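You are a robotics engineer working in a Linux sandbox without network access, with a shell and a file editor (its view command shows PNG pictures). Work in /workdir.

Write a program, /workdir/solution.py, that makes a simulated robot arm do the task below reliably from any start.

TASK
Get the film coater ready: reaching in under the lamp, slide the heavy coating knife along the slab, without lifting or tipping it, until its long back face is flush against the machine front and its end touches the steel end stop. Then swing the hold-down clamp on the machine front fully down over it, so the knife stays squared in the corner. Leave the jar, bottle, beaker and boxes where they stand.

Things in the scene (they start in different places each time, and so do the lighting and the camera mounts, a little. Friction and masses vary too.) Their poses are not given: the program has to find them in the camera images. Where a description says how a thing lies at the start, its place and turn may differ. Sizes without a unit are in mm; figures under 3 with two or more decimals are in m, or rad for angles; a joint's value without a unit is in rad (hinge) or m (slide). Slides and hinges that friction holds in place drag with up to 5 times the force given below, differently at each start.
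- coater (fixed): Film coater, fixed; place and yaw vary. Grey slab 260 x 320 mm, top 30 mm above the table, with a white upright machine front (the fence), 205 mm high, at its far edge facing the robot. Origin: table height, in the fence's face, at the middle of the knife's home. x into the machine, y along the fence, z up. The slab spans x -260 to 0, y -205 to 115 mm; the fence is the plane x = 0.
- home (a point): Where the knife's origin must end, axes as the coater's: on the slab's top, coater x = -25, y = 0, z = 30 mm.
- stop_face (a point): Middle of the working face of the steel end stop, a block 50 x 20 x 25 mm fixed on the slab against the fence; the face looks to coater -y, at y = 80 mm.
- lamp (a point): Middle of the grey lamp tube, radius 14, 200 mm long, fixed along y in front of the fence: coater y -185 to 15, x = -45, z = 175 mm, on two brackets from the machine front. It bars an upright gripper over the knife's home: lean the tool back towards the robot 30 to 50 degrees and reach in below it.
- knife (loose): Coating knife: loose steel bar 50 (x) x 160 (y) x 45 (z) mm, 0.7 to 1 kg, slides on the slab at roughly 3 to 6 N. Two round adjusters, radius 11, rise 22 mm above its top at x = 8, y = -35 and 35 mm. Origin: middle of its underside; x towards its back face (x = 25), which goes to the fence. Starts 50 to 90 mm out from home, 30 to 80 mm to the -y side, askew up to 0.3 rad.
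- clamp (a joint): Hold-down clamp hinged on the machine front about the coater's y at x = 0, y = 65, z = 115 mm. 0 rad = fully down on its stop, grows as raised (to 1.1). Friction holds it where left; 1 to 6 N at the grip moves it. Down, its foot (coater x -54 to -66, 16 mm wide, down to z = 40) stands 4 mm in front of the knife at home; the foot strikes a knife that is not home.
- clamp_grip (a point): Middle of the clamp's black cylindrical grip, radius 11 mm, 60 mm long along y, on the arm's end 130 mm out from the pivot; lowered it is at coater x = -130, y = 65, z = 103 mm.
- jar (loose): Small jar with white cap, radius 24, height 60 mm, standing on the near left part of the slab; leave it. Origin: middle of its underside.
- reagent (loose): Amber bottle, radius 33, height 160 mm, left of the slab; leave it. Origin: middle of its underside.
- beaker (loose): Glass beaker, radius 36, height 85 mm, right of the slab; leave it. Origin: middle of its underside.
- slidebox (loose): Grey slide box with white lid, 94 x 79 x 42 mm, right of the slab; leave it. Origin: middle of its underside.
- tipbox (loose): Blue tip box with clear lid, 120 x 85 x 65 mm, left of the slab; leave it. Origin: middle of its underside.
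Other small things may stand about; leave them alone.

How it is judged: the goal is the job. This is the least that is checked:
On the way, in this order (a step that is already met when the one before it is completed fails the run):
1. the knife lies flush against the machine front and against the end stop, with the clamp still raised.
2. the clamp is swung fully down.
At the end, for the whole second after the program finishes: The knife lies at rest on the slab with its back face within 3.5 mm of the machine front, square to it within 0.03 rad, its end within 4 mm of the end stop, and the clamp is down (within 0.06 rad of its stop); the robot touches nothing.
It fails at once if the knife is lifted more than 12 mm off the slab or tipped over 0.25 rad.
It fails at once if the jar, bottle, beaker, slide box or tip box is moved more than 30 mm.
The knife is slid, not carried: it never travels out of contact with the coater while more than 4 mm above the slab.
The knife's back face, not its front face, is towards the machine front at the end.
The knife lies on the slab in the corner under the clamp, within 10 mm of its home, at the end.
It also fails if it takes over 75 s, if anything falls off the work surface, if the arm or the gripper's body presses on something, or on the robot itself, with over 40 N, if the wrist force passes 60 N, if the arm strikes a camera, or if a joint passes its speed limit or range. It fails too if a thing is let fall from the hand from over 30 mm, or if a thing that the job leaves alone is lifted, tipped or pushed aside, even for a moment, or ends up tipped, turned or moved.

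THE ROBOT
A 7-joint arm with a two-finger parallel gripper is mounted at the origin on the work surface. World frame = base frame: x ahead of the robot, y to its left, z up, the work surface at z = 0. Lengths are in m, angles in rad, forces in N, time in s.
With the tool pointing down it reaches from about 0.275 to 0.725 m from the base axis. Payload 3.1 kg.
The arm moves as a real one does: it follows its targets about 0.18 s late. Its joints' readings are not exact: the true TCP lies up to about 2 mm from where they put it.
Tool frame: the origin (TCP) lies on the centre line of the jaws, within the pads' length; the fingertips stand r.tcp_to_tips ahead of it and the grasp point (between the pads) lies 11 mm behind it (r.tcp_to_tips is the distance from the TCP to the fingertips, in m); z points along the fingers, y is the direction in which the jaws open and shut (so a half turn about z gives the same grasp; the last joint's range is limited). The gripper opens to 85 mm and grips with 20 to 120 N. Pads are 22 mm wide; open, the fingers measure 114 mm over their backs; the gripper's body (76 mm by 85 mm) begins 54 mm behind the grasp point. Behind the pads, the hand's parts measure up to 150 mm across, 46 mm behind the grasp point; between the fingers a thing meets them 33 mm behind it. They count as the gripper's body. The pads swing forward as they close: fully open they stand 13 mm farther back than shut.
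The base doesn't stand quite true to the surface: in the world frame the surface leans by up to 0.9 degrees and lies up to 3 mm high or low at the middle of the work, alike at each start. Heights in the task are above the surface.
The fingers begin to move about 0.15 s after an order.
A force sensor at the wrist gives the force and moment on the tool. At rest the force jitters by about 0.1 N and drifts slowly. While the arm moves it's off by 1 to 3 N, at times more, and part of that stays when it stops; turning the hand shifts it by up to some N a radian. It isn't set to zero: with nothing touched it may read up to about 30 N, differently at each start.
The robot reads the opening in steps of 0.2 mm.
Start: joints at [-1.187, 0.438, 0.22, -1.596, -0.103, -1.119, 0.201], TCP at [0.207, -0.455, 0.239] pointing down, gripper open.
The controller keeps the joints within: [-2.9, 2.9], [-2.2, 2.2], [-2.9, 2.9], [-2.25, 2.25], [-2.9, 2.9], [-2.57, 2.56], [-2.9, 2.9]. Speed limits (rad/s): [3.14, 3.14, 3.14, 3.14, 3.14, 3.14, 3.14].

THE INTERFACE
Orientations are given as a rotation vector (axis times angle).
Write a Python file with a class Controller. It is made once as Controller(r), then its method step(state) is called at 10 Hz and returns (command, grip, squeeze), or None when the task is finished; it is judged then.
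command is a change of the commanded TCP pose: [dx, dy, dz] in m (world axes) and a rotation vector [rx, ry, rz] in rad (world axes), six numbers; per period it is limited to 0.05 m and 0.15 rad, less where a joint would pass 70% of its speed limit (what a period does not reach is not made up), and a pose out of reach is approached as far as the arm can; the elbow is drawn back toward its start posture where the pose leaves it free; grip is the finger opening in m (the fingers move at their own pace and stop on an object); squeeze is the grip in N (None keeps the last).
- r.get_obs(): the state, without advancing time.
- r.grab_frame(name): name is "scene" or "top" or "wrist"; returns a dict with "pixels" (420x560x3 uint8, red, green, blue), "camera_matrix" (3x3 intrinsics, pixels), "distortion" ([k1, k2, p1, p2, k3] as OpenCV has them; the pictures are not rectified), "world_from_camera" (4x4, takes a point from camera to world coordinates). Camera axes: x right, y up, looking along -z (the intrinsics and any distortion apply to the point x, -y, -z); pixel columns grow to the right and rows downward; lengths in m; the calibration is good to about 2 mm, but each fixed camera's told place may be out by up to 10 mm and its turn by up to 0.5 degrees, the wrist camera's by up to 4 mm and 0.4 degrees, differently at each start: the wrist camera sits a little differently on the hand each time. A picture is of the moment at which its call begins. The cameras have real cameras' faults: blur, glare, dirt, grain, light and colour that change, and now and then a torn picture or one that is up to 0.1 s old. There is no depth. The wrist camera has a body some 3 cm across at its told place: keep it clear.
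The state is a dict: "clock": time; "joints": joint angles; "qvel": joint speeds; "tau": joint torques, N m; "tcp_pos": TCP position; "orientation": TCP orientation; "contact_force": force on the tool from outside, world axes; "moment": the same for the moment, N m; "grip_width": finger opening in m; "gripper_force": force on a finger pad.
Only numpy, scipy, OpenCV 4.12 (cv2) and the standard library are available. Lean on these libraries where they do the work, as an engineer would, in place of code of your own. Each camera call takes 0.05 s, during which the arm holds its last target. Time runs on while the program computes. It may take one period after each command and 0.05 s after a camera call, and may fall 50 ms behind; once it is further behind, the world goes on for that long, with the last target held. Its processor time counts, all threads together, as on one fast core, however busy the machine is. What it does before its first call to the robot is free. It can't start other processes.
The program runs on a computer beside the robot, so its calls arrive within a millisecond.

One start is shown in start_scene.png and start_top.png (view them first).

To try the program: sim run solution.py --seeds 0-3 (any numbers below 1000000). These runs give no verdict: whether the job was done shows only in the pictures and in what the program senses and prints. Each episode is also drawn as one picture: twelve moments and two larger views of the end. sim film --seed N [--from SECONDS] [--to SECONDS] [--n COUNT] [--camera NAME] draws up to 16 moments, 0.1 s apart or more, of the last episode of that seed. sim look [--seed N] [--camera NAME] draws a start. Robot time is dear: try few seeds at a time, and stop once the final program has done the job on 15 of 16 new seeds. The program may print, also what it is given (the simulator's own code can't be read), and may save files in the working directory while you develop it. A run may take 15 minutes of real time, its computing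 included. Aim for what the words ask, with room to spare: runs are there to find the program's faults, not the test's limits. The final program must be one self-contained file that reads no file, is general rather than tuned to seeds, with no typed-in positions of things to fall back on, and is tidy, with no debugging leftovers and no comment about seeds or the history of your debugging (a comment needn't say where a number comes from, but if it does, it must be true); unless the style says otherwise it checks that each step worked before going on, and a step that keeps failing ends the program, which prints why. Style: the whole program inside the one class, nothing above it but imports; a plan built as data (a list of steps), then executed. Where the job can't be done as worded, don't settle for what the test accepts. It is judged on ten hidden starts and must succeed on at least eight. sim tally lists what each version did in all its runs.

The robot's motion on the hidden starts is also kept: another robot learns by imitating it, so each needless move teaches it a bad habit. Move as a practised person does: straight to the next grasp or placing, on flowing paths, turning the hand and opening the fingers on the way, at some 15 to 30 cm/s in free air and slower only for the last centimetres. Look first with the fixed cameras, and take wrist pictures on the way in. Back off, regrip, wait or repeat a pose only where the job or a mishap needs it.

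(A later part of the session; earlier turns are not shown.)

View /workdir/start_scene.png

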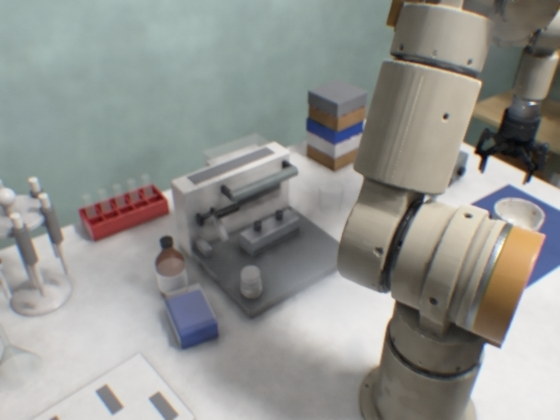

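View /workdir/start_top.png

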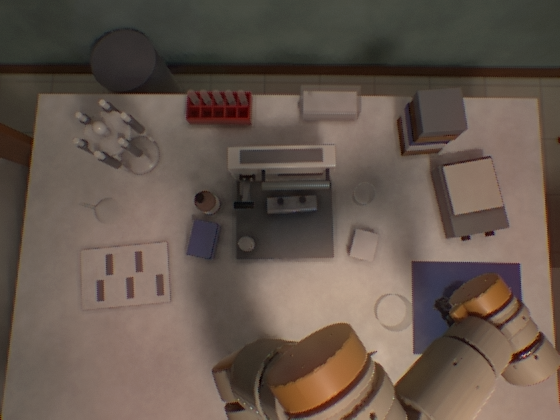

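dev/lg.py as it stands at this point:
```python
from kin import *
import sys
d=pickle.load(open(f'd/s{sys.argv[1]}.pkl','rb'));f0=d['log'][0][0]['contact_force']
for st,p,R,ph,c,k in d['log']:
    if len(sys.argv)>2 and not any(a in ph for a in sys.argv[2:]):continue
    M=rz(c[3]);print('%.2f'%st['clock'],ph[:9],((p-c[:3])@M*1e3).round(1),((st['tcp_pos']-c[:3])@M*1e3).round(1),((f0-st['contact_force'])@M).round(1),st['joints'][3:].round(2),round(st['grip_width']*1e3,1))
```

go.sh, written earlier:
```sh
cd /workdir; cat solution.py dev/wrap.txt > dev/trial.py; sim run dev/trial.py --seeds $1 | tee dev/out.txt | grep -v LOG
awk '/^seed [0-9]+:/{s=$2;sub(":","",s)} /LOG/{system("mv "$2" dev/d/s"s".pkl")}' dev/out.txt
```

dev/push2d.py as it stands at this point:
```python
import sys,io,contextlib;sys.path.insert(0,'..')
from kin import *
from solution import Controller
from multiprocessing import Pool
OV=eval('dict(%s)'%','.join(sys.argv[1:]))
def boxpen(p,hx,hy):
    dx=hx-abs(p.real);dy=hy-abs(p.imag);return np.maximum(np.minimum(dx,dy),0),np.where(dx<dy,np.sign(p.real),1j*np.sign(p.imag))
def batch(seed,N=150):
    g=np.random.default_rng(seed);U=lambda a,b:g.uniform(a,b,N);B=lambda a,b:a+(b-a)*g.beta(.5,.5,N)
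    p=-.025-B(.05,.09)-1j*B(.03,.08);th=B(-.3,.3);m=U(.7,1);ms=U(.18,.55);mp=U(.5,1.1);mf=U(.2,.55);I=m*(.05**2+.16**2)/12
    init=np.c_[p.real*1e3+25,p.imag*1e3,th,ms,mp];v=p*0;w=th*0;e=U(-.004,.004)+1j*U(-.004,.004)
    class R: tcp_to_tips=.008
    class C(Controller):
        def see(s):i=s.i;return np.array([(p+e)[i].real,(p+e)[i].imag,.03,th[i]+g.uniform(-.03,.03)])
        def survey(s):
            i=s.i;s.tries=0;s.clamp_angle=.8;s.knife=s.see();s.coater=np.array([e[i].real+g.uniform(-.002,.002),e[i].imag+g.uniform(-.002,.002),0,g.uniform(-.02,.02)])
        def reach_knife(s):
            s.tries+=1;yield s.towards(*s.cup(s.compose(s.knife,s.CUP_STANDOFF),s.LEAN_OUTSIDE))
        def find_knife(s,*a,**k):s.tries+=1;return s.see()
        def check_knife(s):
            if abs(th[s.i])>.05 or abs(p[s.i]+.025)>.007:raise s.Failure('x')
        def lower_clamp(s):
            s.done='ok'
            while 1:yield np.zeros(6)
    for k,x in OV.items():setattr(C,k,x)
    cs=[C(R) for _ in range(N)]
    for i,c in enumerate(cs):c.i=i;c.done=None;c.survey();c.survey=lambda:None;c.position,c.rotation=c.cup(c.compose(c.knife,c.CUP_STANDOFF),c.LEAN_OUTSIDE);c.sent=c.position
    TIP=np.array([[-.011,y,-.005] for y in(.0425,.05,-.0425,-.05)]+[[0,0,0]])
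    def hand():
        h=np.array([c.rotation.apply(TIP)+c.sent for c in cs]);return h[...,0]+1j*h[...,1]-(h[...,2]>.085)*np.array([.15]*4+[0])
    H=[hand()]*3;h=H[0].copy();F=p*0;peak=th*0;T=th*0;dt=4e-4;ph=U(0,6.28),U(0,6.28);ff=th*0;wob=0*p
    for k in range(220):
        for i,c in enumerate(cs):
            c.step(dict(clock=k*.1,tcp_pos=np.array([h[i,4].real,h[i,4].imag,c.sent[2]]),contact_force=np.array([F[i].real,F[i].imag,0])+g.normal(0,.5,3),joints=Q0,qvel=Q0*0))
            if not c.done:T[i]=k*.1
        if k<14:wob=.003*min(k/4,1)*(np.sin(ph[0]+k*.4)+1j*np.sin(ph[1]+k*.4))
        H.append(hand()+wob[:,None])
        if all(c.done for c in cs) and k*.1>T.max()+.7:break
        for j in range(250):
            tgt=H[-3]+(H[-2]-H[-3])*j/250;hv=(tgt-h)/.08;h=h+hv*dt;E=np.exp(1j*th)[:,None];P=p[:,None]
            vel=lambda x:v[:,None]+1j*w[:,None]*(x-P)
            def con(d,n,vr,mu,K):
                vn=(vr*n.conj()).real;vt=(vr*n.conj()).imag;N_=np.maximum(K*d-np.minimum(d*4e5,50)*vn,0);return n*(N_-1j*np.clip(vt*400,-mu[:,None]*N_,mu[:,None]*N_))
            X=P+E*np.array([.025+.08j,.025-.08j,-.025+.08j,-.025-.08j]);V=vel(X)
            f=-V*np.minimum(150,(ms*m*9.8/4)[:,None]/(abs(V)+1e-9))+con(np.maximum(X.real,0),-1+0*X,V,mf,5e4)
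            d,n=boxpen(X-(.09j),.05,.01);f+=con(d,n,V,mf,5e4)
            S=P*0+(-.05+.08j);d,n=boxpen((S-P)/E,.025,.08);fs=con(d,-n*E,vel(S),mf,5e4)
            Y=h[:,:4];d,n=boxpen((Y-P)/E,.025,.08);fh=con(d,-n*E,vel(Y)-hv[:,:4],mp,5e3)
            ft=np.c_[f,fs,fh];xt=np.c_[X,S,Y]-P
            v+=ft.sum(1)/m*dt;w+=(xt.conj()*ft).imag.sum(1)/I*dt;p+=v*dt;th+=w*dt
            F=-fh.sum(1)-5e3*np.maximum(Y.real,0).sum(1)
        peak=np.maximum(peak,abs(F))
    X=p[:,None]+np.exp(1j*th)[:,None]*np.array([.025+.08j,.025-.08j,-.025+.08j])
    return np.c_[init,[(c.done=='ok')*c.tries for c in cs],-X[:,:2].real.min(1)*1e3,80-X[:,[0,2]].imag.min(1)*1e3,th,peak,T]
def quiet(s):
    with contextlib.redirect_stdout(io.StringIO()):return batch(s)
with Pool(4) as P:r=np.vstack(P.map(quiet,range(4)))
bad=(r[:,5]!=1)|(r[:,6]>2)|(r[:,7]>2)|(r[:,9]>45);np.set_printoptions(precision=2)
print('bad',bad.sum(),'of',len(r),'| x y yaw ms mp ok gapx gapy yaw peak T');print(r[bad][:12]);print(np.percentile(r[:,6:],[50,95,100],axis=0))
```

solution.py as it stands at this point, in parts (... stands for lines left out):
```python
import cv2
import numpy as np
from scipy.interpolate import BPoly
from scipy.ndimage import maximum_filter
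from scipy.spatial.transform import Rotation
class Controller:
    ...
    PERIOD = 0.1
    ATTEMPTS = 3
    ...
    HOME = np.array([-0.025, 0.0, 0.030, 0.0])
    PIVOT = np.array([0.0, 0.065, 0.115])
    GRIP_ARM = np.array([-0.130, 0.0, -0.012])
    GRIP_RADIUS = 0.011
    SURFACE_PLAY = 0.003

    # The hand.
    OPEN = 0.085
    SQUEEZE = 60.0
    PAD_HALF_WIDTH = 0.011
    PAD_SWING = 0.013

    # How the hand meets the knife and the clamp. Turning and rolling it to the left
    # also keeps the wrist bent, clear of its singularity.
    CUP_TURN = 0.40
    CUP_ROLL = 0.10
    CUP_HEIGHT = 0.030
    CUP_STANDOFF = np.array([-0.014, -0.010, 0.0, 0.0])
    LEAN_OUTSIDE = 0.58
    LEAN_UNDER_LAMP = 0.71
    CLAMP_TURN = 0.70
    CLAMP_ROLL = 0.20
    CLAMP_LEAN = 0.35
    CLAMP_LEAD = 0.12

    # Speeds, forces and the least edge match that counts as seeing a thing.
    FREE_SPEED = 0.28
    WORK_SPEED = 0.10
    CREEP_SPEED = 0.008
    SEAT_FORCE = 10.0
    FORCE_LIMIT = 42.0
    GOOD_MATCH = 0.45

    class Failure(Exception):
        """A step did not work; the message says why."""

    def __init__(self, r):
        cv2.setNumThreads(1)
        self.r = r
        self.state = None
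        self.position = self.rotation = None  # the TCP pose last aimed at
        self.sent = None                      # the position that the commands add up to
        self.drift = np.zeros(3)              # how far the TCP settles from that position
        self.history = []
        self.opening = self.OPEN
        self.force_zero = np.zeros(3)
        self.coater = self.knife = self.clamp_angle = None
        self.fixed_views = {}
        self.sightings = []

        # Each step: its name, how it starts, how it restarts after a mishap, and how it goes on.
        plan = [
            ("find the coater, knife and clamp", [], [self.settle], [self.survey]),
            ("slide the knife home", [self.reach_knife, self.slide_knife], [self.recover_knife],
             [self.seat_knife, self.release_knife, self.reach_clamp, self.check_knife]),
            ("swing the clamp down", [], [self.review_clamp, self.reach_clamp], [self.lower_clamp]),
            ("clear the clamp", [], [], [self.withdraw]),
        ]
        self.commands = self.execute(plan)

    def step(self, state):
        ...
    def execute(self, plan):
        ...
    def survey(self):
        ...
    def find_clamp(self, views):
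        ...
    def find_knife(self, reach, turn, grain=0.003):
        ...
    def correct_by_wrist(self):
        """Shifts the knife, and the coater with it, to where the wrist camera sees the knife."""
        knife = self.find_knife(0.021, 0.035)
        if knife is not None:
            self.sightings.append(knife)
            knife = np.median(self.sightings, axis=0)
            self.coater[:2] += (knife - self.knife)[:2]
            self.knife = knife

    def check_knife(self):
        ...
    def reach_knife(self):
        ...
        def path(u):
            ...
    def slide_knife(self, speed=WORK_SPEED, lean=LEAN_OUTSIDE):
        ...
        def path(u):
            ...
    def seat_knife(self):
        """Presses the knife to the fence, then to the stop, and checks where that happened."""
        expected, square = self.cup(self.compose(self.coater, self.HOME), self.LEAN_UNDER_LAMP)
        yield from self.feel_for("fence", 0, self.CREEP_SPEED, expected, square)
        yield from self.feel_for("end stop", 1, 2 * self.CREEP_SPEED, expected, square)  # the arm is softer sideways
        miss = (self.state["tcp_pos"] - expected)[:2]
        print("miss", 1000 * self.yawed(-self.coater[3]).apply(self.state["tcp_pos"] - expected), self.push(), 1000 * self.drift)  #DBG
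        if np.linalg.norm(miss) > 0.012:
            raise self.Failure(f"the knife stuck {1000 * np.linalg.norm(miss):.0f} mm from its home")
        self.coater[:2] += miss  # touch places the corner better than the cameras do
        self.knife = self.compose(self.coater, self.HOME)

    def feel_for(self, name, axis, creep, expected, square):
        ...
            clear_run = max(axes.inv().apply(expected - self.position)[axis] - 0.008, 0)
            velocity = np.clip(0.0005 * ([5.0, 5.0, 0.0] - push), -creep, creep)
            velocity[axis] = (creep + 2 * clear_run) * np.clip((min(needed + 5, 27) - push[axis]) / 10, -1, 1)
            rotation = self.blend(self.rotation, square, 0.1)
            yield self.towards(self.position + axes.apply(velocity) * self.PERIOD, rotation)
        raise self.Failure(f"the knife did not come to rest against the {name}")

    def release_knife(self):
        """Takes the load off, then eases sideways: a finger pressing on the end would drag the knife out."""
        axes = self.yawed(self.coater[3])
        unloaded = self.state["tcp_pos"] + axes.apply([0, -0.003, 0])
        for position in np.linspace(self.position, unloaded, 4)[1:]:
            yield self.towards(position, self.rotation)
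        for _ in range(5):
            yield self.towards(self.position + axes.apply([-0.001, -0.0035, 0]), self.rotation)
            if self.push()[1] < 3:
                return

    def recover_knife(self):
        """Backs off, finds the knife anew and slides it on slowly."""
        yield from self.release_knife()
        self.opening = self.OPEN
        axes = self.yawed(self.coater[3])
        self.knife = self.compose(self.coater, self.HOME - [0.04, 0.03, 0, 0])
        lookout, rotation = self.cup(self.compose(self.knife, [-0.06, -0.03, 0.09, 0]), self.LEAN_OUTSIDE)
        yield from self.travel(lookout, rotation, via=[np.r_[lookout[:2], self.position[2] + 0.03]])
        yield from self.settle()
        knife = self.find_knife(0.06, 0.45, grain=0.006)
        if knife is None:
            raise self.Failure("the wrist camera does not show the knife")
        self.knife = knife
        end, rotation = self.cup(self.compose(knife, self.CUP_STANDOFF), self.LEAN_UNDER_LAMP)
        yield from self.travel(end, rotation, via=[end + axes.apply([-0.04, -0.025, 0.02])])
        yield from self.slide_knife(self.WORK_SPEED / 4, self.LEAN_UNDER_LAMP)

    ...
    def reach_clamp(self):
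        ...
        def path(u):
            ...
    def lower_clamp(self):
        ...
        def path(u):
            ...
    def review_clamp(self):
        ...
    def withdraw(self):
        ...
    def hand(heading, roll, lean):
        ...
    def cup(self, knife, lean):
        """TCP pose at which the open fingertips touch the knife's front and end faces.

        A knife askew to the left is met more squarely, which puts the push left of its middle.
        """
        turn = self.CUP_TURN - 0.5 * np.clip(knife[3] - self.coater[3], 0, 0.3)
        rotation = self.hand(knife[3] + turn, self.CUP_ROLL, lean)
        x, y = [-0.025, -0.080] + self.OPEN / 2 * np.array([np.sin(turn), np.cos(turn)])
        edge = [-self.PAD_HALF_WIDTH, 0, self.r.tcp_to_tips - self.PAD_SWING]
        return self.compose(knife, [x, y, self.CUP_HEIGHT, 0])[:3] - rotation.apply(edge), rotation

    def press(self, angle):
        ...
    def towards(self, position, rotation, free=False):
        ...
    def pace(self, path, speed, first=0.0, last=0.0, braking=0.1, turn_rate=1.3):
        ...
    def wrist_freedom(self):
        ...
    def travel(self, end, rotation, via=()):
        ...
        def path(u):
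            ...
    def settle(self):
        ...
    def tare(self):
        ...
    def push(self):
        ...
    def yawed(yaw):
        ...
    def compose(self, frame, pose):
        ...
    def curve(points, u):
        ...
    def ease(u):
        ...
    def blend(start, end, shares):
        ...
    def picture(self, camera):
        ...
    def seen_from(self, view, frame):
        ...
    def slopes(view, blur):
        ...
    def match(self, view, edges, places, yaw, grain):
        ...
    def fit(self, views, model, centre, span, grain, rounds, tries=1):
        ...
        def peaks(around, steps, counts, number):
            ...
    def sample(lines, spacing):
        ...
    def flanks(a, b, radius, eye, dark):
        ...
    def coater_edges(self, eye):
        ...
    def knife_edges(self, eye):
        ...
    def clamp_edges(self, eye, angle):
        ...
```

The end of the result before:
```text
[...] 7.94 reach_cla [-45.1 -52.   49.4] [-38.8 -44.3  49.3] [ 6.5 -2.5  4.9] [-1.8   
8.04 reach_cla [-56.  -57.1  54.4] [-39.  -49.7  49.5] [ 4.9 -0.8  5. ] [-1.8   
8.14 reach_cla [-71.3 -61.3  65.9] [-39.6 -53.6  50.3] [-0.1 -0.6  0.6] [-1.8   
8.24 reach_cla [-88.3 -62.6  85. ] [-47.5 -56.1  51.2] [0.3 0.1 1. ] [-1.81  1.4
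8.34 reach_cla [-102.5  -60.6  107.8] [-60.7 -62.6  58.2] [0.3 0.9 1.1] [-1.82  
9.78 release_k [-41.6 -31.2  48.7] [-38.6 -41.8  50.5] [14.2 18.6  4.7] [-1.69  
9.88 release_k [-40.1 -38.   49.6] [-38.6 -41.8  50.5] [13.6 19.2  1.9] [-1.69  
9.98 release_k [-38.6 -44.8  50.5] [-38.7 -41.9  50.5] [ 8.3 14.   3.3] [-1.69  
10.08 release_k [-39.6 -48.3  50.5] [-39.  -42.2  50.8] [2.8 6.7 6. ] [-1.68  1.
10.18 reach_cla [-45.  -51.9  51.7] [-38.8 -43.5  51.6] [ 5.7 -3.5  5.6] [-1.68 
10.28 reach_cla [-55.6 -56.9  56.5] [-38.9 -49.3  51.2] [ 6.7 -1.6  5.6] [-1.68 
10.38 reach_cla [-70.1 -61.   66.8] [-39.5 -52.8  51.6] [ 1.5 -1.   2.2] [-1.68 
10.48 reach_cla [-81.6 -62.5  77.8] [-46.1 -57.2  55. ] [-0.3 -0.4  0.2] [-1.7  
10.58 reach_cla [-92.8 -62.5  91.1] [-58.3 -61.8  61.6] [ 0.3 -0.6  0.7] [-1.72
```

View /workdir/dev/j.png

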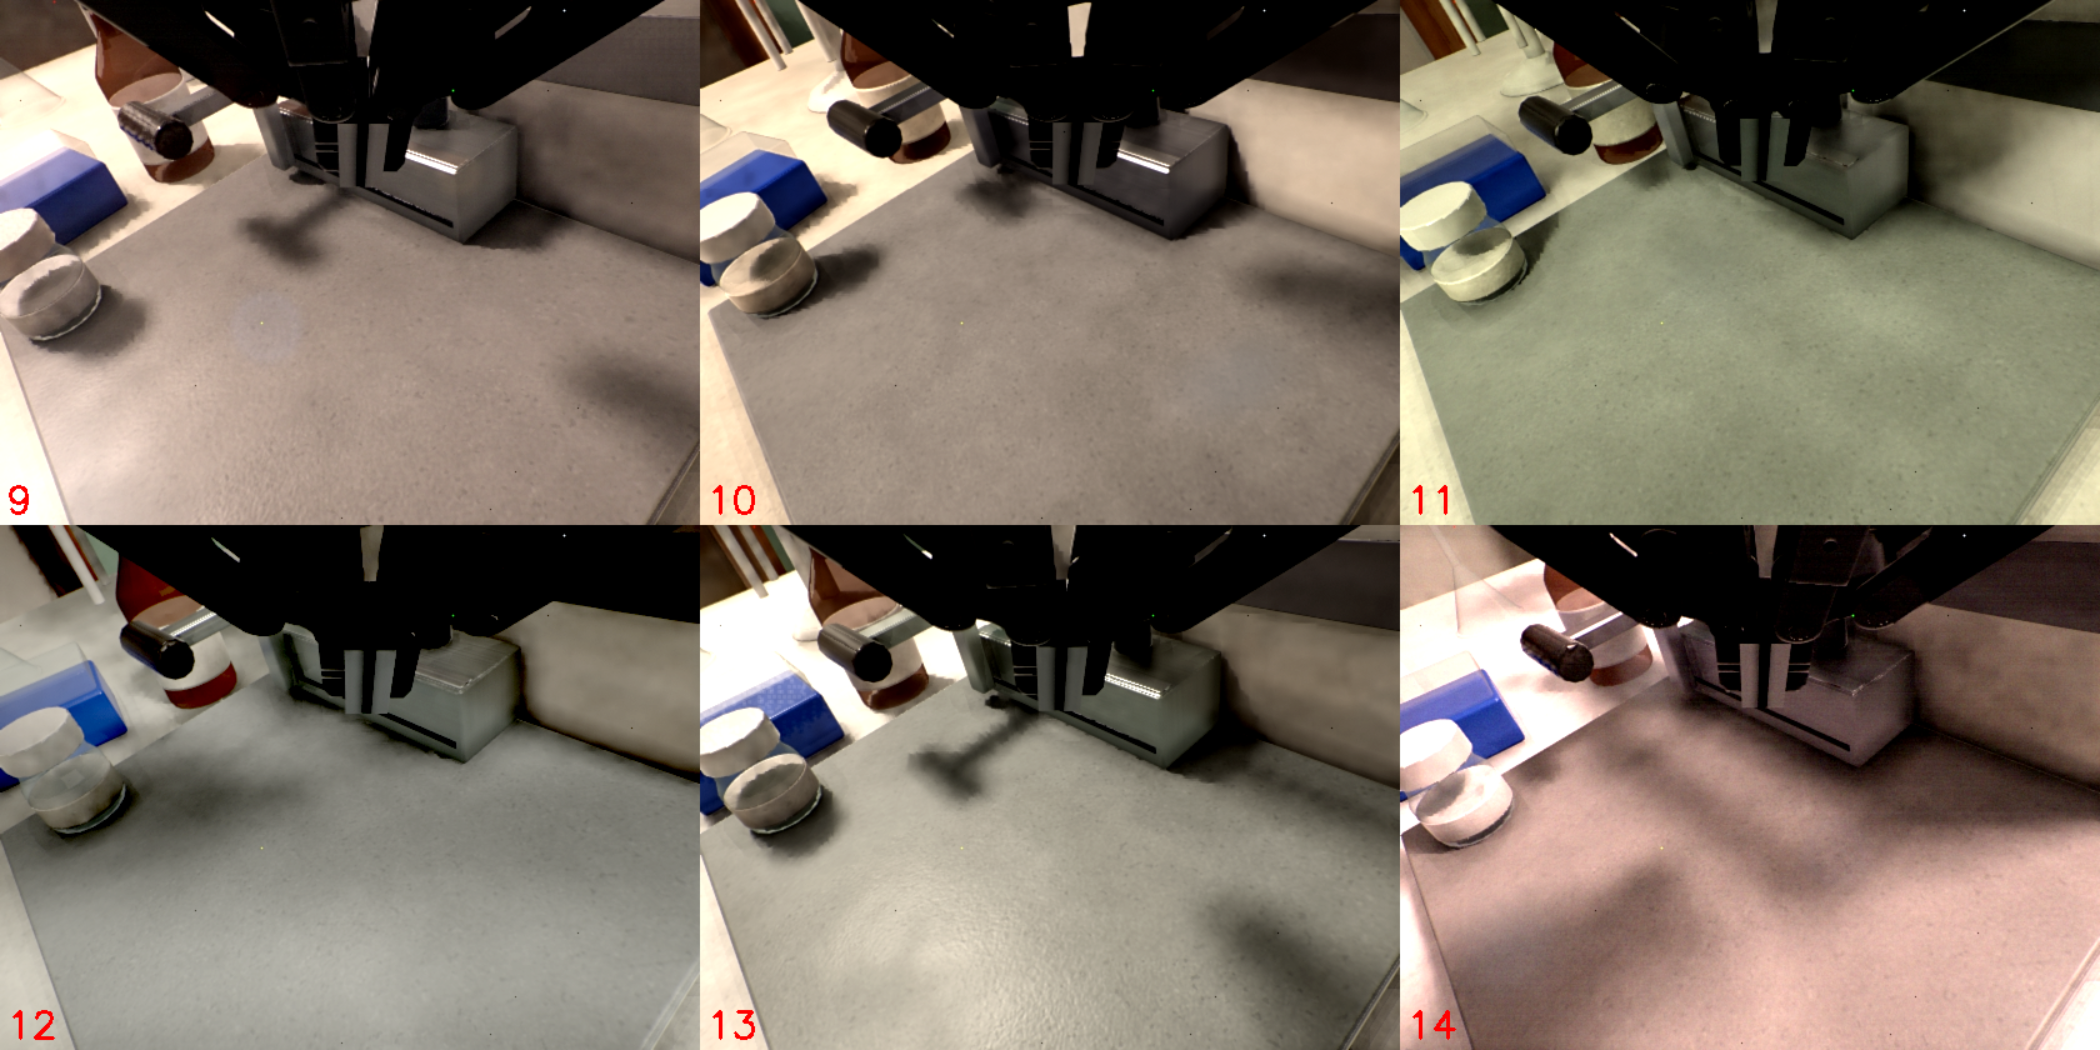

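```bash
cd /workdir; (cd dev; python3 lg.py 14 slide seat release | sed -n 10,32p | cut -c1-85); python3 - <<'E'
s=open('solution.py').read()
def rep(a,b):
    global s
    assert s.count(a)==1,a
    s=s.replace(a,b)
def between(a,b,new):
    global s
    i=s.index(a);j=s.index(b,i);s=s[:i]+new+s[j:]
between("    def release_knife","    def recover_knife",'''    def release_knife(self):
        """Eases the load, then opens the jaws. Leaving with a finger still pressing would drag the knife."""
        for _ in range(12):
            push = self.push()
            if max(push[:2]) < 6:
                break
            velocity = ([3.0, 3.0, 0.0] - push) * [0.0008, 0.0015, 0.0005]
            yield self.towards(self.position + self.yawed(self.coater[3]).apply(velocity) * self.PERIOD, self.rotation)
        self.opening = self.OPEN
        yield np.zeros(6)

''')
rep("        yield from self.release_knife()\n        self.opening = self.OPEN\n","        yield from self.release_knife()\n")
rep("        self.knife = knife\n        end, rotation","        self.knife, self.opening = knife, self.CUP_OPENING\n        end, rotation")
rep("        self.history = []\n        self.opening = self.OPEN","        self.history = []\n        self.opening = self.CUP_OPENING")
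rep("self.OPEN / 2 *","self.CUP_OPENING / 2 *")
rep("    PAD_SWING = 0.013\n","    PAD_SWING = 0.010  # how far the pads stand back at the cupping opening\n")
rep("    CUP_TURN =","    CUP_OPENING = 0.076\n    CS = 0.5\n    CUP_TURN =")
rep("- 0.5 * np.clip(knife","- self.CS * np.clip(knife")
rep("SQUEEZE = 60.0","SQUEEZE = 80.0")
open('solution.py','w').write(s)
e=open('dev/push2d.py').read()
e=e.replace("TIP=np.array([[-.011,y,-.005] for y in(.0425,.05,-.0425,-.05)]+[[0,0,0]])","TIP=lambda w:np.array([[-.011,y,.008-.013*(w/.085)**2.6] for y in(w/2,w/2+.0075,-w/2,-w/2-.0075)]+[[0,0,0]])").replace("apply(TIP)","apply(TIP(c.opening or .085))")
open('dev/push2d.py','w').write(e)
E
cd dev; export OMP_NUM_THREADS=1; for o in "" "CS=.6 CUP_TURN=.39"; do python3 push2d.py $o; done
```

```text
4.39 slide_kni [-50.5 -55.8  49.1] [-65.1 -65.8  48.3] [ 1.6 -0.4 -1.8] [-1.84  0.83 
4.49 slide_kni [-48.3 -54.4  49.1] [-61.3 -64.5  47.7] [ 2.4  1.2 -3.1] [-1.84  0.84 
4.59 slide_kni [-46.6 -53.2  49.1] [-57.  -61.   47.7] [ 1.5  0.8 -1. ] [-1.84  0.85 
4.69 slide_kni [-45.6 -52.5  49.1] [-52.6 -57.5  48.2] [1.1 0.6 2. ] [-1.83  0.85 -0.
4.79 slide_kni [-44.6 -51.8  49.1] [-49.4 -54.9  48.6] [3.2 0.4 1.2] [-1.83  0.85 -0.
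4.89 seat_knif [-43.8 -51.6  49. ] [-47.3 -53.4  48.9] [4.2 0.8 1.3] [-1.83  0.85 -0.
4.99 seat_knif [-43.  -51.4  49. ] [-45.4 -52.3  49.2] [4.1 1.1 1.5] [-1.83  0.85 -0.
5.09 seat_knif [-42.2 -51.2  49. ] [-44.1 -51.6  49.4] [5.1 0.8 0.6] [-1.83  0.84 -0.
5.19 seat_knif [-41.4 -51.   49. ] [-43.5 -51.4  49.3] [ 6.4  1.  -0.7] [-1.83  0.84 
5.29 seat_knif [-40.7 -50.9  49.1] [-42.7 -51.1  49.2] [ 6.7  0.9 -0.8] [-1.83  0.83 
5.39 seat_knif [-40.1 -50.7  49.1] [-42.  -50.9  49.2] [ 7.   0.9 -0.8] [-1.82  0.83 
5.49 seat_knif [-39.4 -50.5  49.2] [-41.4 -50.7  49.2] [ 7.4  1.  -0.9] [-1.82  0.82 
5.59 seat_knif [-38.8 -50.3  49.2] [-40.8 -50.5  49.2] [ 7.6  1.1 -0.4] [-1.82  0.82 
5.69 seat_knif [-38.1 -50.1  49.2] [-40.1 -50.4  49.2] [ 7.7  1.4 -0.3] [-1.82  0.82 
5.79 seat_knif [-37.5 -49.9  49.2] [-39.6 -50.2  49.2] [ 7.7  1.1 -0.4] [-1.82  0.81 
5.89 seat_knif [-36.9 -49.7  49.3] [-39.  -50.1  49.2] [ 8.1  1.2 -0.4] [-1.82  0.81 
5.99 seat_knif [-37.2 -48.1  49.4] [-38.8 -50.   49.1] [11.5  2.  -2.8] [-1.82  0.8  
6.09 seat_knif [-37.7 -46.5  49.7] [-38.6 -49.9  49. ] [14.7  2.9 -4.9] [-1.82  0.8  
6.19 seat_knif [-38.6 -44.9  50.1] [-38.3 -49.8  48.9] [21.5  4.8 -7. ] [-1.82  0.8  
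6.29 seat_knif [-39.7 -43.3  50.7] [-38.  -49.7  48.8] [ 28.1   8.8 -11.8] [-1.82  0.
6.39 seat_knif [-40.9 -41.7  51.7] [-38.  -49.   48.6] [ 28.8  13.5 -20.9] [-1.83  0.
10.19 seat_knif [-43.8 -51.7  49.1] [-44.1 -53.9  49.5] [2.9 2.4 0. ] [-1.85  0.76 -0
10.29 seat_knif [-43.  -51.6  49.1] [-42.2 -53.7  50. ] [2.  1.8 0.6] [-1.85  0.76 -0
bad 32 of 600 | x y yaw ms mp ok gapx gapy yaw peak T
[[-70.71 -31.5    0.26   0.22   1.08   0.   129.1  -17.54   0.94  29.56  21.9 ]
 [-86.92 -30.38   0.29   0.35   0.91   0.   123.71 -21.99   0.88  46.75  21.9 ]
 [-89.98 -30.43   0.22   0.27   0.72   0.    96.58 -31.4    0.65  67.55  21.9 ]
 [-89.8  -30.03   0.23   0.2    0.67   0.    93.17 -31.     0.62  45.87  21.9 ]
 [-71.37 -33.3    0.29   0.24   0.73   0.   125.74 -20.53   0.9   57.69  21.9 ]
 [-89.81 -36.44   0.3    0.32   0.83   0.    98.97 -31.32   0.67  46.66  21.9 ]
 [-88.88 -43.51   0.21   0.2    0.73   0.    60.63  -7.03   0.39  68.53  21.9 ]
 [-79.76 -44.25   0.29   0.19   0.89   1.     7.5    1.75   0.04  34.53   4.5 ]
 [-62.44 -33.15   0.29   0.23   0.84   0.   115.03 -27.06   0.8   61.97  21.9 ]
 [-82.71 -30.07   0.17   0.23   1.05   0.   109.78 -29.26   0.76  62.77  21.9 ]
 [-71.41 -35.62   0.17   0.3    0.79   0.   102.4  -31.22   0.7   57.43  21.9 ]
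 [-88.08 -43.06   0.29   0.42   0.58   0.   107.43 -30.     0.74  44.34  21.9 ]]
[[  0.     0.14  -0.    25.2    5.8 ]
 [  1.19   0.34   0.    30.49  10.07]
 [139.38   1.75   1.04  96.08  21.9 ]]
bad 27 of 600 | x y yaw ms mp ok gapx gapy yaw peak T
[[-70.71 -31.5    0.26   0.22   1.08   0.   128.31 -18.23   0.93  33.65  21.9 ]
 [-86.92 -30.38   0.29   0.35   0.91   0.    64.39 -12.61   0.41  48.22  21.9 ]
 [-89.98 -30.43   0.22   0.27   0.72   0.   108.82 -29.53   0.75  71.03  21.9 ]
 [-89.8  -30.03   0.23   0.2    0.67   0.   119.51 -25.62   0.84  48.97  21.9 ]
 [-89.81 -36.44   0.3    0.32   0.83   0.   131.64 -15.53   0.97  43.7   21.9 ]
 [-88.88 -43.51   0.21   0.2    0.73   0.    61.13  -7.83   0.39  71.3   21.9 ]
 [-62.44 -33.15   0.29   0.23   0.84   0.   121.32 -23.61   0.86  62.86  21.9 ]
 [-82.71 -30.07   0.17   0.23   1.05   0.    72.54 -33.45   0.41  78.11  21.9 ]
 [-88.08 -43.06   0.29   0.42   0.58   0.   126.56 -19.89   0.91  46.79  21.9 ]
 [-89.97 -45.07   0.28   0.18   0.83   0.    62.02  -9.22   0.4   46.95  21.9 ]
 [-89.77 -31.6    0.28   0.43   0.95   0.   112.05 -28.2    0.78  25.82  21.9 ]
 [-82.65 -35.33   0.2    0.27   0.9    0.    61.14  -7.85   0.39  57.86  21.9 ]]
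[[  0.     0.15  -0.    25.23   5.8 ]
 [  0.8    0.39   0.    29.97   6.7 ]
 [131.64   0.82   0.97  97.96  21.9 ]]
```

```bash
cd /workdir; python3 - <<'E'
s=open('solution.py').read()
def rep(a,b):
    global s
    assert s.count(a)==1,a
    s=s.replace(a,b)
rep("self.knife, self.opening = knife, self.CUP_OPENING","self.knife = knife")
rep("self.opening = self.CUP_OPENING","self.opening = self.OPEN")
rep("self.CUP_OPENING / 2 *","self.OPEN / 2 *")
rep("    PAD_SWING = 0.010  # how far the pads stand back at the cupping opening\n","    PAD_SWING = 0.013\n    NIP = 0.009        # how far the jaws close to nudge the knife along the fence\n    NIP_SWING = 0.003  # how far that swings the pads forward\n")
rep("    CUP_OPENING = 0.076\n","")
rep('''        yield from self.feel_for("end stop"''','''        yield from self.nip()
        yield from self.feel_for("end stop"''')
rep("    def release_knife",'''    def nip(self):
        """Starts the push to the stop by closing the jaws a little, which leaves room to let go.

        The hand gives way first, so that the front fingertip stays lightly on its face.
        """
        axes = self.yawed(self.coater[3])
        advance = (axes.inv() * self.rotation).apply([0, -self.NIP / 2, self.NIP_SWING]) * [1, 0, 1]
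        start = self.position - axes.apply([0.003, 0, 0])
        for share in np.linspace(0, 1, 4):
            self.opening = self.OPEN - share * self.NIP
            yield self.towards(start - share * axes.apply(advance), self.rotation)

    def release_knife''')
rep("FORCE_LIMIT = 42.0","FORCE_LIMIT = 45.0")
open('solution.py','w').write(s)
E
cd dev; export OMP_NUM_THREADS=1; sed -i 's/wob=.003/wob=.005/' push2d.py; for o in "" "CS=.7"; do python3 push2d.py $o; done; sh go.sh 11-14 | grep -vE "drawn|sight|coater"; for k in 11 12 14; do python3 lg.py $k seat release | tail -22|cut -c1-105; python3 lg.py $k reach_clamp | head -5|cut -c1-105; done
```

```text
bad 2 of 600 | x y yaw ms mp ok gapx gapy yaw peak T
[[-86.92 -30.38   0.29   0.35   0.91   2.     0.16   0.09  -0.    36.92  10.3 ]
 [-71.51 -30.95   0.3    0.18   1.01   2.     0.     0.37  -0.    37.22  10.2 ]]
[[ 0.    0.17 -0.   25.68  5.9 ]
 [ 0.41  0.43  0.   31.86  6.7 ]
 [ 1.56  1.46  0.   39.23 10.3 ]]
bad 2 of 600 | x y yaw ms mp ok gapx gapy yaw peak T
[[-86.92 -30.38   0.29   0.35   0.91   2.     0.     0.79  -0.    32.67  10.  ]
 [-71.51 -30.95   0.3    0.18   1.01   2.     0.     0.22   0.    48.21  10.  ]]
[[ 0.    0.17 -0.   25.66  5.9 ]
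 [ 0.4   0.41  0.   31.78  6.7 ]
 [ 1.56  1.46  0.   48.21 10.  ]]
seed 11: ran (17.14 s, 0.14 s of it while the program computed)
  peaks (forces smoothed over 0.04 s; joint_speed as a share of its limit): {'wrist_N': 25.76, 'joint_speed': 0.61}
  printed:
    clamp 0.9500000000000001 0.78524196
    knife [-0.108  -0.033   0.03   -0.2386] 0.8187392 [ 0.5173 -0.0563  0.03   -0.3681]
    miss [-6.8234 -9.2985  0.986 ] [12.5536 21.1693 -5.536 ] [ 1.0951 -0.1218  2.3959]
    check [-3. -3.  0.  0.] 0.45288628
    stop -0.001219989076239797 -0.03740574442583187 5.349684575741179 [ -2.1467   2.0519 -11.5273]
    The knife is in its corner and the clamp is down.
seed 12: ran (27.87 s, 0.28 s of it while the program computed)
  peaks (forces smoothed over 0.04 s; joint_speed as a share of its limit): {'wrist_N': 23.67, 'joint_speed': 0.64}
  printed:
    clamp 0.8 0.8028661
    knife [-0.1    -0.069   0.03   -0.2267] 0.7310049 [ 0.5863  0.0474  0.03   -0.3207]
    miss [ 0.9104 -4.394   2.6013] [13.2333 18.6789 -0.6644] [ 0.6234 -0.1457  1.9585]
    check [-6.  0.  0.  0.] 0.5471992
    Attempt 1 to slide the knife home failed: the knife is seen out of its corner.
    miss [ 0.4808 -1.0378  4.1859] [ 8.6145 17.1747  0.243 ] [ 0.6614 -4.2397  1.6017]
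    check [-3.  0.  0.  0.] 0.5302
    stop -0.0011753105881102677 -0.01289456463462028 2.5141456795362114 [ -6.0098   3.943  -15.1467]
    The knife is in its corner and the clamp is down.
seed 13: ran (18.78 s, 0.18 s of it while the program computed)
  peaks (forces smoothed over 0.04 s; joint_speed as a share of its limit): {'wrist_N': 25.19, 'joint_speed': 0.43}
  printed:
    clamp 0.9750000000000001 0.9050689
    knife [-0.112  -0.033   0.03   -0.2863] 0.764671 [ 0.5979 -0.0173  0.03   -0.3587]
    miss [-4.3026 -8.0194  2.8831] [10.5756 20.6244 -4.3003] [ 0.2975 -0.3734  1.5126]
    check [-3. -5.  0.  0.] 0.3724862
    stop -0.0014003620947569684 -0.043533539373634765 5.972063494611838 [ -1.6167   4.4243 -13.6324]
    The knife is in its corner and the clamp is down.
seed 14: ran (15.89 s, 0.19 s of it while the program computed)
  peaks (forces smoothed over 0.04 s; joint_speed as a share of its limit): {'wrist_N': 48.2, 'joint_speed': 0.39}
  printed:
    clamp 0.7000000000000001 0.43955618
    knife [-0.089  -0.054   0.03    0.1193] 0.74223185 [ 0.5721 -0.0216  0.03    0.2348]
    miss [-3.4121 -8.813   2.3287] [ 8.075  22.2082  3.2678] [-0.0452 -2.8992  1.5074]
    check [-3. -3.  0.  0.] 0.3248868
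    stop -0.0012316144640721477 -0.03127794947802897 6.451865403018465 [  4.4389   1.0031 -13.0133]
    The knife is in its corner and the clamp is down.
4 run
5.94 seat_knif [-39.8 -50.2  49.4] [-43.4 -53.7  46.7] [ 3.2 -0.2  2.2] [-1.77  1.54 -0.47  1.02] 85.1
6.04 seat_knif [-39.  -50.   49.3] [-41.9 -53.6  47.8] [2.4 0.2 1.7] [-1.77  1.54 -0.47  1.03] 85.1
6.14 seat_knif [-38.2 -49.8  49.2] [-41.2 -53.5  48. ] [5.6 0.4 1.8] [-1.77  1.53 -0.46  1.03] 85.1
6.24 seat_knif [-37.7 -49.6  49.2] [-40.9 -53.5  47.9] [10.6  1.3 -0.4] [-1.77  1.53 -0.46  1.03] 85.1
6.34 seat_knif [-40.7 -49.6  49.2] [-40.6 -53.4  47.7] [15.8  2.6 -4.1] [-1.77  1.52 -0.45  1.03] 85.1
6.44 seat_knif [-41.8 -49.6  50.1] [-40.3 -53.4  47.7] [22.   2.9 -6. ] [-1.78  1.52 -0.45  1.03] 85.1
6.54 seat_knif [-43.  -49.6  51. ] [-40.3 -53.5  47.9] [17.9  0.5 -0.4] [-1.78  1.52 -0.44  1.03] 85.1
6.64 seat_knif [-44.2 -49.6  51.9] [-41.1 -53.8  48.8] [13.8 -1.2  2.7] [-1.78  1.52 -0.44  1.03] 82.4
6.74 seat_knif [-44.5 -48.   51.8] [-42.  -54.4  49.6] [11.4  1.4  2.5] [-1.79  1.52 -0.44  1.02] 79.7
6.84 seat_knif [-44.9 -46.4  51.7] [-43.5 -54.3  50.1] [14.4  2.1  1.9] [-1.79  1.52 -0.43  1.01] 76.8
6.94 seat_knif [-45.1 -44.8  51.5] [-44.3 -53.9  50.3] [10.4  2.7  3.7] [-1.8   1.52 -0.43  1.01] 76.8
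7.04 seat_knif [-45.3 -43.2  51.3] [-44.4 -52.5  50.5] [9.5 1.9 4.3] [-1.8   1.52 -0.43  1.01] 76.8
7.14 seat_knif [-45.6 -41.6  51.2] [-44.7 -51.5  50.4] [10.2  5.2  2.7] [-1.81  1.53 -0.42  1.  ] 76.5
7.24 seat_knif [-45.8 -40.   51.1] [-44.8 -51.4  50.3] [10.7  8.1  0.8] [-1.81  1.53 -0.42  1.  ] 76.5
7.34 seat_knif [-46.1 -38.4  51.2] [-44.9 -51.3  50.1] [11.4 11.6 -1. ] [-1.81  1.54 -0.41  0.99] 76.5
7.44 seat_knif [-46.5 -36.9  51.3] [-45.  -51.3  50.1] [12.1 15.3 -3.1] [-1.81  1.54 -0.41  0.98] 76.5
7.54 seat_knif [-46.8 -35.9  51.6] [-45.1 -51.2  50. ] [12.8 18.7 -4.7] [-1.82  1.55 -0.4   0.98] 76.5
7.64 release_k [-40.8 -29.3  51.8] [-38.6 -41.8  50.1] [13.  21.  -5.6] [-1.82  1.56 -0.4   0.97] 76.5
7.74 release_k [-41.5 -32.2  52.1] [-38.9 -41.8  50.2] [12.3 22.2 -5.3] [-1.82  1.56 -0.4   0.97] 76.5
7.84 release_k [-42.1 -34.8  52.3] [-39.1 -41.9  50.4] [11.2 19.7 -3.1] [-1.82  1.56 -0.4   0.97] 76.5
7.94 release_k [-42.6 -36.2  52.3] [-39.4 -42.1  50.6] [ 9.9 12.2 -0.2] [-1.82  1.56 -0.4   0.97] 76.5
8.04 release_k [-42.6 -36.2  52.3] [-39.9 -42.3  50.8] [6.2 5.8 3.1] [-1.82  1.56 -0.4   0.97] 76.5
8.14 reach_cla [-48.1 -39.7  53.5] [-40.4 -42.8  51. ] [5.2 2.2 4.6] [-1.82  1.55 -0.41  0.97] 76.3
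8.24 reach_cla [-58.6 -44.8  58.3] [-39.7 -42.5  52. ] [-0.3 -0.1  0.2] [-1.82  1.55 -0.41  0.98] 81.9
8.34 reach_cla [-73.5 -49.2  69.3] [-42.6 -42.1  53.5] [-0.4  0.3  0.5] [-1.83  1.55 -0.42  0.98] 85.1
8.44 reach_cla [-89.5 -51.1  86.7] [-51.7 -43.4  55.7] [ 0.3 -0.4  1.1] [-1.85  1.52 -0.42  1.  ] 85.1
8.54 reach_cla [-103.9  -50.2  108.9] [-64.  -50.9  62.6] [0.2 1.5 1.5] [-1.86  1.44 -0.43  1.09] 85.1
17.38 seat_knif [-33.4 -48.4  49.6] [-36.  -47.8  49.6] [ 2.3  1.  -0.3] [-1.97  0.59  0.18  2.15] 85.1
17.48 seat_knif [-32.6 -48.2  49.6] [-35.  -47.7  49.8] [2.  1.5 0.5] [-1.97  0.57  0.18  2.17] 85.1
17.57 seat_knif [-31.8 -48.1  49.6] [-34.6 -47.6  49.7] [ 5.   3.1 -0.1] [-1.97  0.56  0.18  2.19] 85.1
17.68 seat_knif [-31.  -48.1  49.7] [-34.4 -47.5  49.6] [ 8.4  4.9 -2.1] [-1.97  0.54  0.18  2.2 ] 85.1
17.77 seat_knif [-30.4 -48.2  50. ] [-34.2 -47.5  49.5] [11.9  6.3 -4.4] [-1.97  0.53  0.17  2.22] 85.1
17.88 seat_knif [-33.4 -48.2  50. ] [-34.  -47.5  49.4] [15.2  7.4 -6.8] [-1.97  0.51  0.17  2.24] 85.1
17.98 seat_knif [-34.5 -48.2  50.9] [-33.9 -47.4  49.3] [17.6  8.9 -8.6] [-1.97  0.5   0.17  2.25] 85.1
18.07 seat_knif [-35.7 -48.2  51.8] [-33.9 -47.3  49.3] [18.3 10.3 -7.6] [-1.97  0.49  0.17  2.27] 85.1
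18.18 seat_knif [-36.8 -48.2  52.7] [-35.  -46.5  49.9] [ 17.5   7.4 -11.9] [-1.98  0.47  0.18  2.28] 82.
18.27 seat_knif [-37.4 -46.6  53.3] [-36.3 -45.6  50.8] [ 16.5   4.2 -11.8] [-1.98  0.46  0.18  2.3 ] 79.
18.38 seat_knif [-37.9 -45.   53.9] [-37.4 -44.7  51.8] [ 16.1   2.7 -11.8] [-1.99  0.45  0.18  2.31] 76.
18.48 seat_knif [-38.1 -43.4  54. ] [-37.8 -44.6  52.4] [ 9.5  3.  -1.7] [-1.99  0.44  0.19  2.32] 76.0
18.57 seat_knif [-38.2 -41.8  53.9] [-38.1 -44.4  52.9] [6.6 5.2 3.1] [-1.99  0.44  0.19  2.33] 76.0
18.68 seat_knif [-38.2 -40.2  53.7] [-38.2 -43.4  53.4] [6.  7.2 3.8] [-2.    0.43  0.19  2.34] 76.0
18.77 seat_knif [-38.3 -38.8  53.5] [-38.2 -43.1  53.4] [ 6.2 10.2  3.4] [-2.    0.43  0.2   2.35] 76.0
18.88 seat_knif [-38.4 -38.   53.5] [-38.1 -43.   53.3] [ 7.8 14.   2. ] [-2.    0.42  0.2   2.36] 76.0
18.98 release_k [-39.3 -39.1  53.5] [-38.6 -41.8  53.3] [ 9.  17.2  0.7] [-2.    0.41  0.2   2.37] 76.0
19.07 release_k [-39.8 -41.5  53.4] [-38.5 -41.6  53.3] [ 9.7 19.2  0.8] [-2.    0.41  0.2   2.38] 76.0
19.18 release_k [-40.2 -43.6  53.4] [-38.6 -41.6  53.3] [ 7.6 16.9  1.3] [-2.    0.4   0.21  2.39] 76.0
19.27 release_k [-40.2 -45.6  53.3] [-38.7 -41.6  53.4] [ 4.  16.6  2.3] [-2.    0.39  0.21  2.4 ] 76.0
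19.38 release_k [-40.  -46.8  53.2] [-38.9 -41.7  53.5] [ 0.7 10.7  3.3] [-2.01  0.38  0.21  2.41] 76.0
19.48 release_k [-40.  -46.8  53.2] [-39.5 -42.1  53.5] [-0.2  4.4  3.7] [-2.01  0.37  0.21  2.41] 76.0
10.48 reach_cla [-51.6 -39.3  51.1] [-40.4 -42.8  54. ] [4.4 4.  5.4] [-1.7   1.78 -0.38  1.08] 76.5
10.58 reach_cla [-63.2 -44.6  56.6] [-39.8 -41.9  55.1] [-0.3 -0.2  0.3] [-1.7   1.78 -0.38  1.08] 81.9
10.68 reach_cla [-79.4 -49.   68.9] [-43.7 -41.1  54.5] [-1.2 -0.5 -0.8] [-1.71  1.78 -0.39  1.07] 85.1
10.78 reach_cla [-92.1 -50.4  82.2] [-56.8 -44.5  51.9] [-0.1  0.6  1.6] [-1.73  1.76 -0.4   1.1 ] 85.1
10.88 reach_cla [-103.2  -50.3   96.9] [-70.6 -48.3  60. ] [ 1.2 -1.   0.7] [-1.75  1.66 -0.39  1.2 ] 85.
5.29 seat_knif [-40.7 -50.9  49.1] [-42.7 -51.1  49.2] [ 6.7  0.9 -0.8] [-1.83  0.83 -0.25  1.53] 85.1
5.39 seat_knif [-40.1 -50.7  49.1] [-42.  -50.9  49.2] [ 7.   0.9 -0.8] [-1.82  0.83 -0.25  1.53] 85.1
5.49 seat_knif [-39.4 -50.5  49.2] [-41.4 -50.7  49.2] [ 7.4  1.  -0.9] [-1.82  0.82 -0.25  1.54] 85.1
5.59 seat_knif [-38.8 -50.3  49.2] [-40.8 -50.5  49.2] [ 7.6  1.1 -0.4] [-1.82  0.82 -0.24  1.54] 85.1
5.69 seat_knif [-38.1 -50.1  49.2] [-40.1 -50.4  49.2] [ 7.7  1.4 -0.3] [-1.82  0.82 -0.24  1.55] 85.1
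5.79 seat_knif [-37.5 -49.9  49.2] [-39.6 -50.2  49.2] [ 7.7  1.1 -0.4] [-1.82  0.81 -0.24  1.55] 85.1
5.89 seat_knif [-36.9 -49.7  49.3] [-39.  -50.1  49.2] [ 8.1  1.2 -0.4] [-1.82  0.81 -0.24  1.56] 85.1
5.99 seat_knif [-39.9 -49.7  49.3] [-38.8 -50.   49.1] [11.5  2.  -2.8] [-1.82  0.8  -0.24  1.56] 85.1
6.09 seat_knif [-41.1 -49.7  50.2] [-38.6 -49.9  49. ] [15.   2.9 -4.3] [-1.82  0.8  -0.24  1.57] 85.1
6.19 seat_knif [-42.2 -49.7  51.1] [-38.2 -49.7  49. ] [23.5  8.  -6.8] [-1.82  0.8  -0.24  1.57] 85.1
6.29 seat_knif [-43.4 -49.7  52. ] [-38.9 -50.2  49.3] [ 25.8   9.1 -18.7] [-1.83  0.8  -0.23  1.57] 82.7
6.39 seat_knif [-44.4 -48.1  53.2] [-39.5 -51.3  49.7] [ 25.8  12.2 -24.6] [-1.83  0.8  -0.23  1.56] 80.0
6.49 seat_knif [-45.1 -46.5  54. ] [-40.1 -50.6  50.4] [ 17.7   9.6 -15.9] [-1.84  0.79 -0.23  1.56] 77.0
6.59 seat_knif [-45.2 -44.9  54.1] [-40.4 -50.2  50.7] [ 7.8 13.5 -1.8] [-1.84  0.79 -0.22  1.56] 76.8
6.69 seat_knif [-45.3 -43.5  54. ] [-41.6 -50.8  50.9] [ 7.4 15.8  2.9] [-1.85  0.79 -0.22  1.56] 76.5
6.79 seat_knif [-45.5 -42.5  53.8] [-41.9 -50.7  51.3] [ 7.  18.8  4.2] [-1.85  0.79 -0.21  1.56] 76.5
6.89 release_k [-42.4 -36.6  53.7] [-38.6 -41.8  51.4] [ 7.9 22.   3.5] [-1.85  0.79 -0.2   1.57] 76.5
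6.99 release_k [-42.9 -39.8  53.5] [-38.6 -41.8  51.4] [ 8.6 24.2  2.5] [-1.86  0.79 -0.2   1.57] 76.5
7.09 release_k [-43.2 -42.4  53.3] [-38.8 -41.9  51.4] [ 7. 20.  4.] [-1.86  0.79 -0.2   1.57] 76.5
7.19 release_k [-43.4 -43.8  53.1] [-39.1 -42.1  51.5] [ 5.  12.4  5.3] [-1.86  0.79 -0.2   1.57] 76.5
7.29 release_k [-43.5 -44.7  52.9] [-39.7 -42.6  51.7] [3.7 8.8 4.9] [-1.86  0.78 -0.21  1.58] 76.5
7.39 release_k [-43.5 -44.7  52.9] [-40.4 -43.1  51.8] [2.4 5.6 5.3] [-1.86  0.78 -0.21  1.58] 76.3
7.49 reach_cla [-49.3 -48.5  54.2] [-40.7 -43.4  51.9] [2.  4.  5.1] [-1.86  0.77 -0.21  1.58] 76.3
7.59 reach_cla [-60.8 -53.8  59.5] [-40.5 -42.5  52.6] [ 0.1 -1.1  0. ] [-1.86  0.77 -0.21  1.58] 81.9
7.69 reach_cla [-77.  -58.   71.5] [-43.  -43.1  53.1] [-1.1 -0.7  0.9] [-1.86  0.77 -0.22  1.58] 85.1
7.79 reach_cla [-95.5 -59.2  90.7] [-52.3 -46.5  56.3] [ 0.  -0.6  0.4] [-1.88  0.76 -0.24  1.59] 85.1
7.89 reach_cla [-111.5  -56.9  113.3] [-66.4 -54.4  64.5] [0.1 0.5 0.1] [-1.88  0.73 -0.29  1.63] 85.1
```

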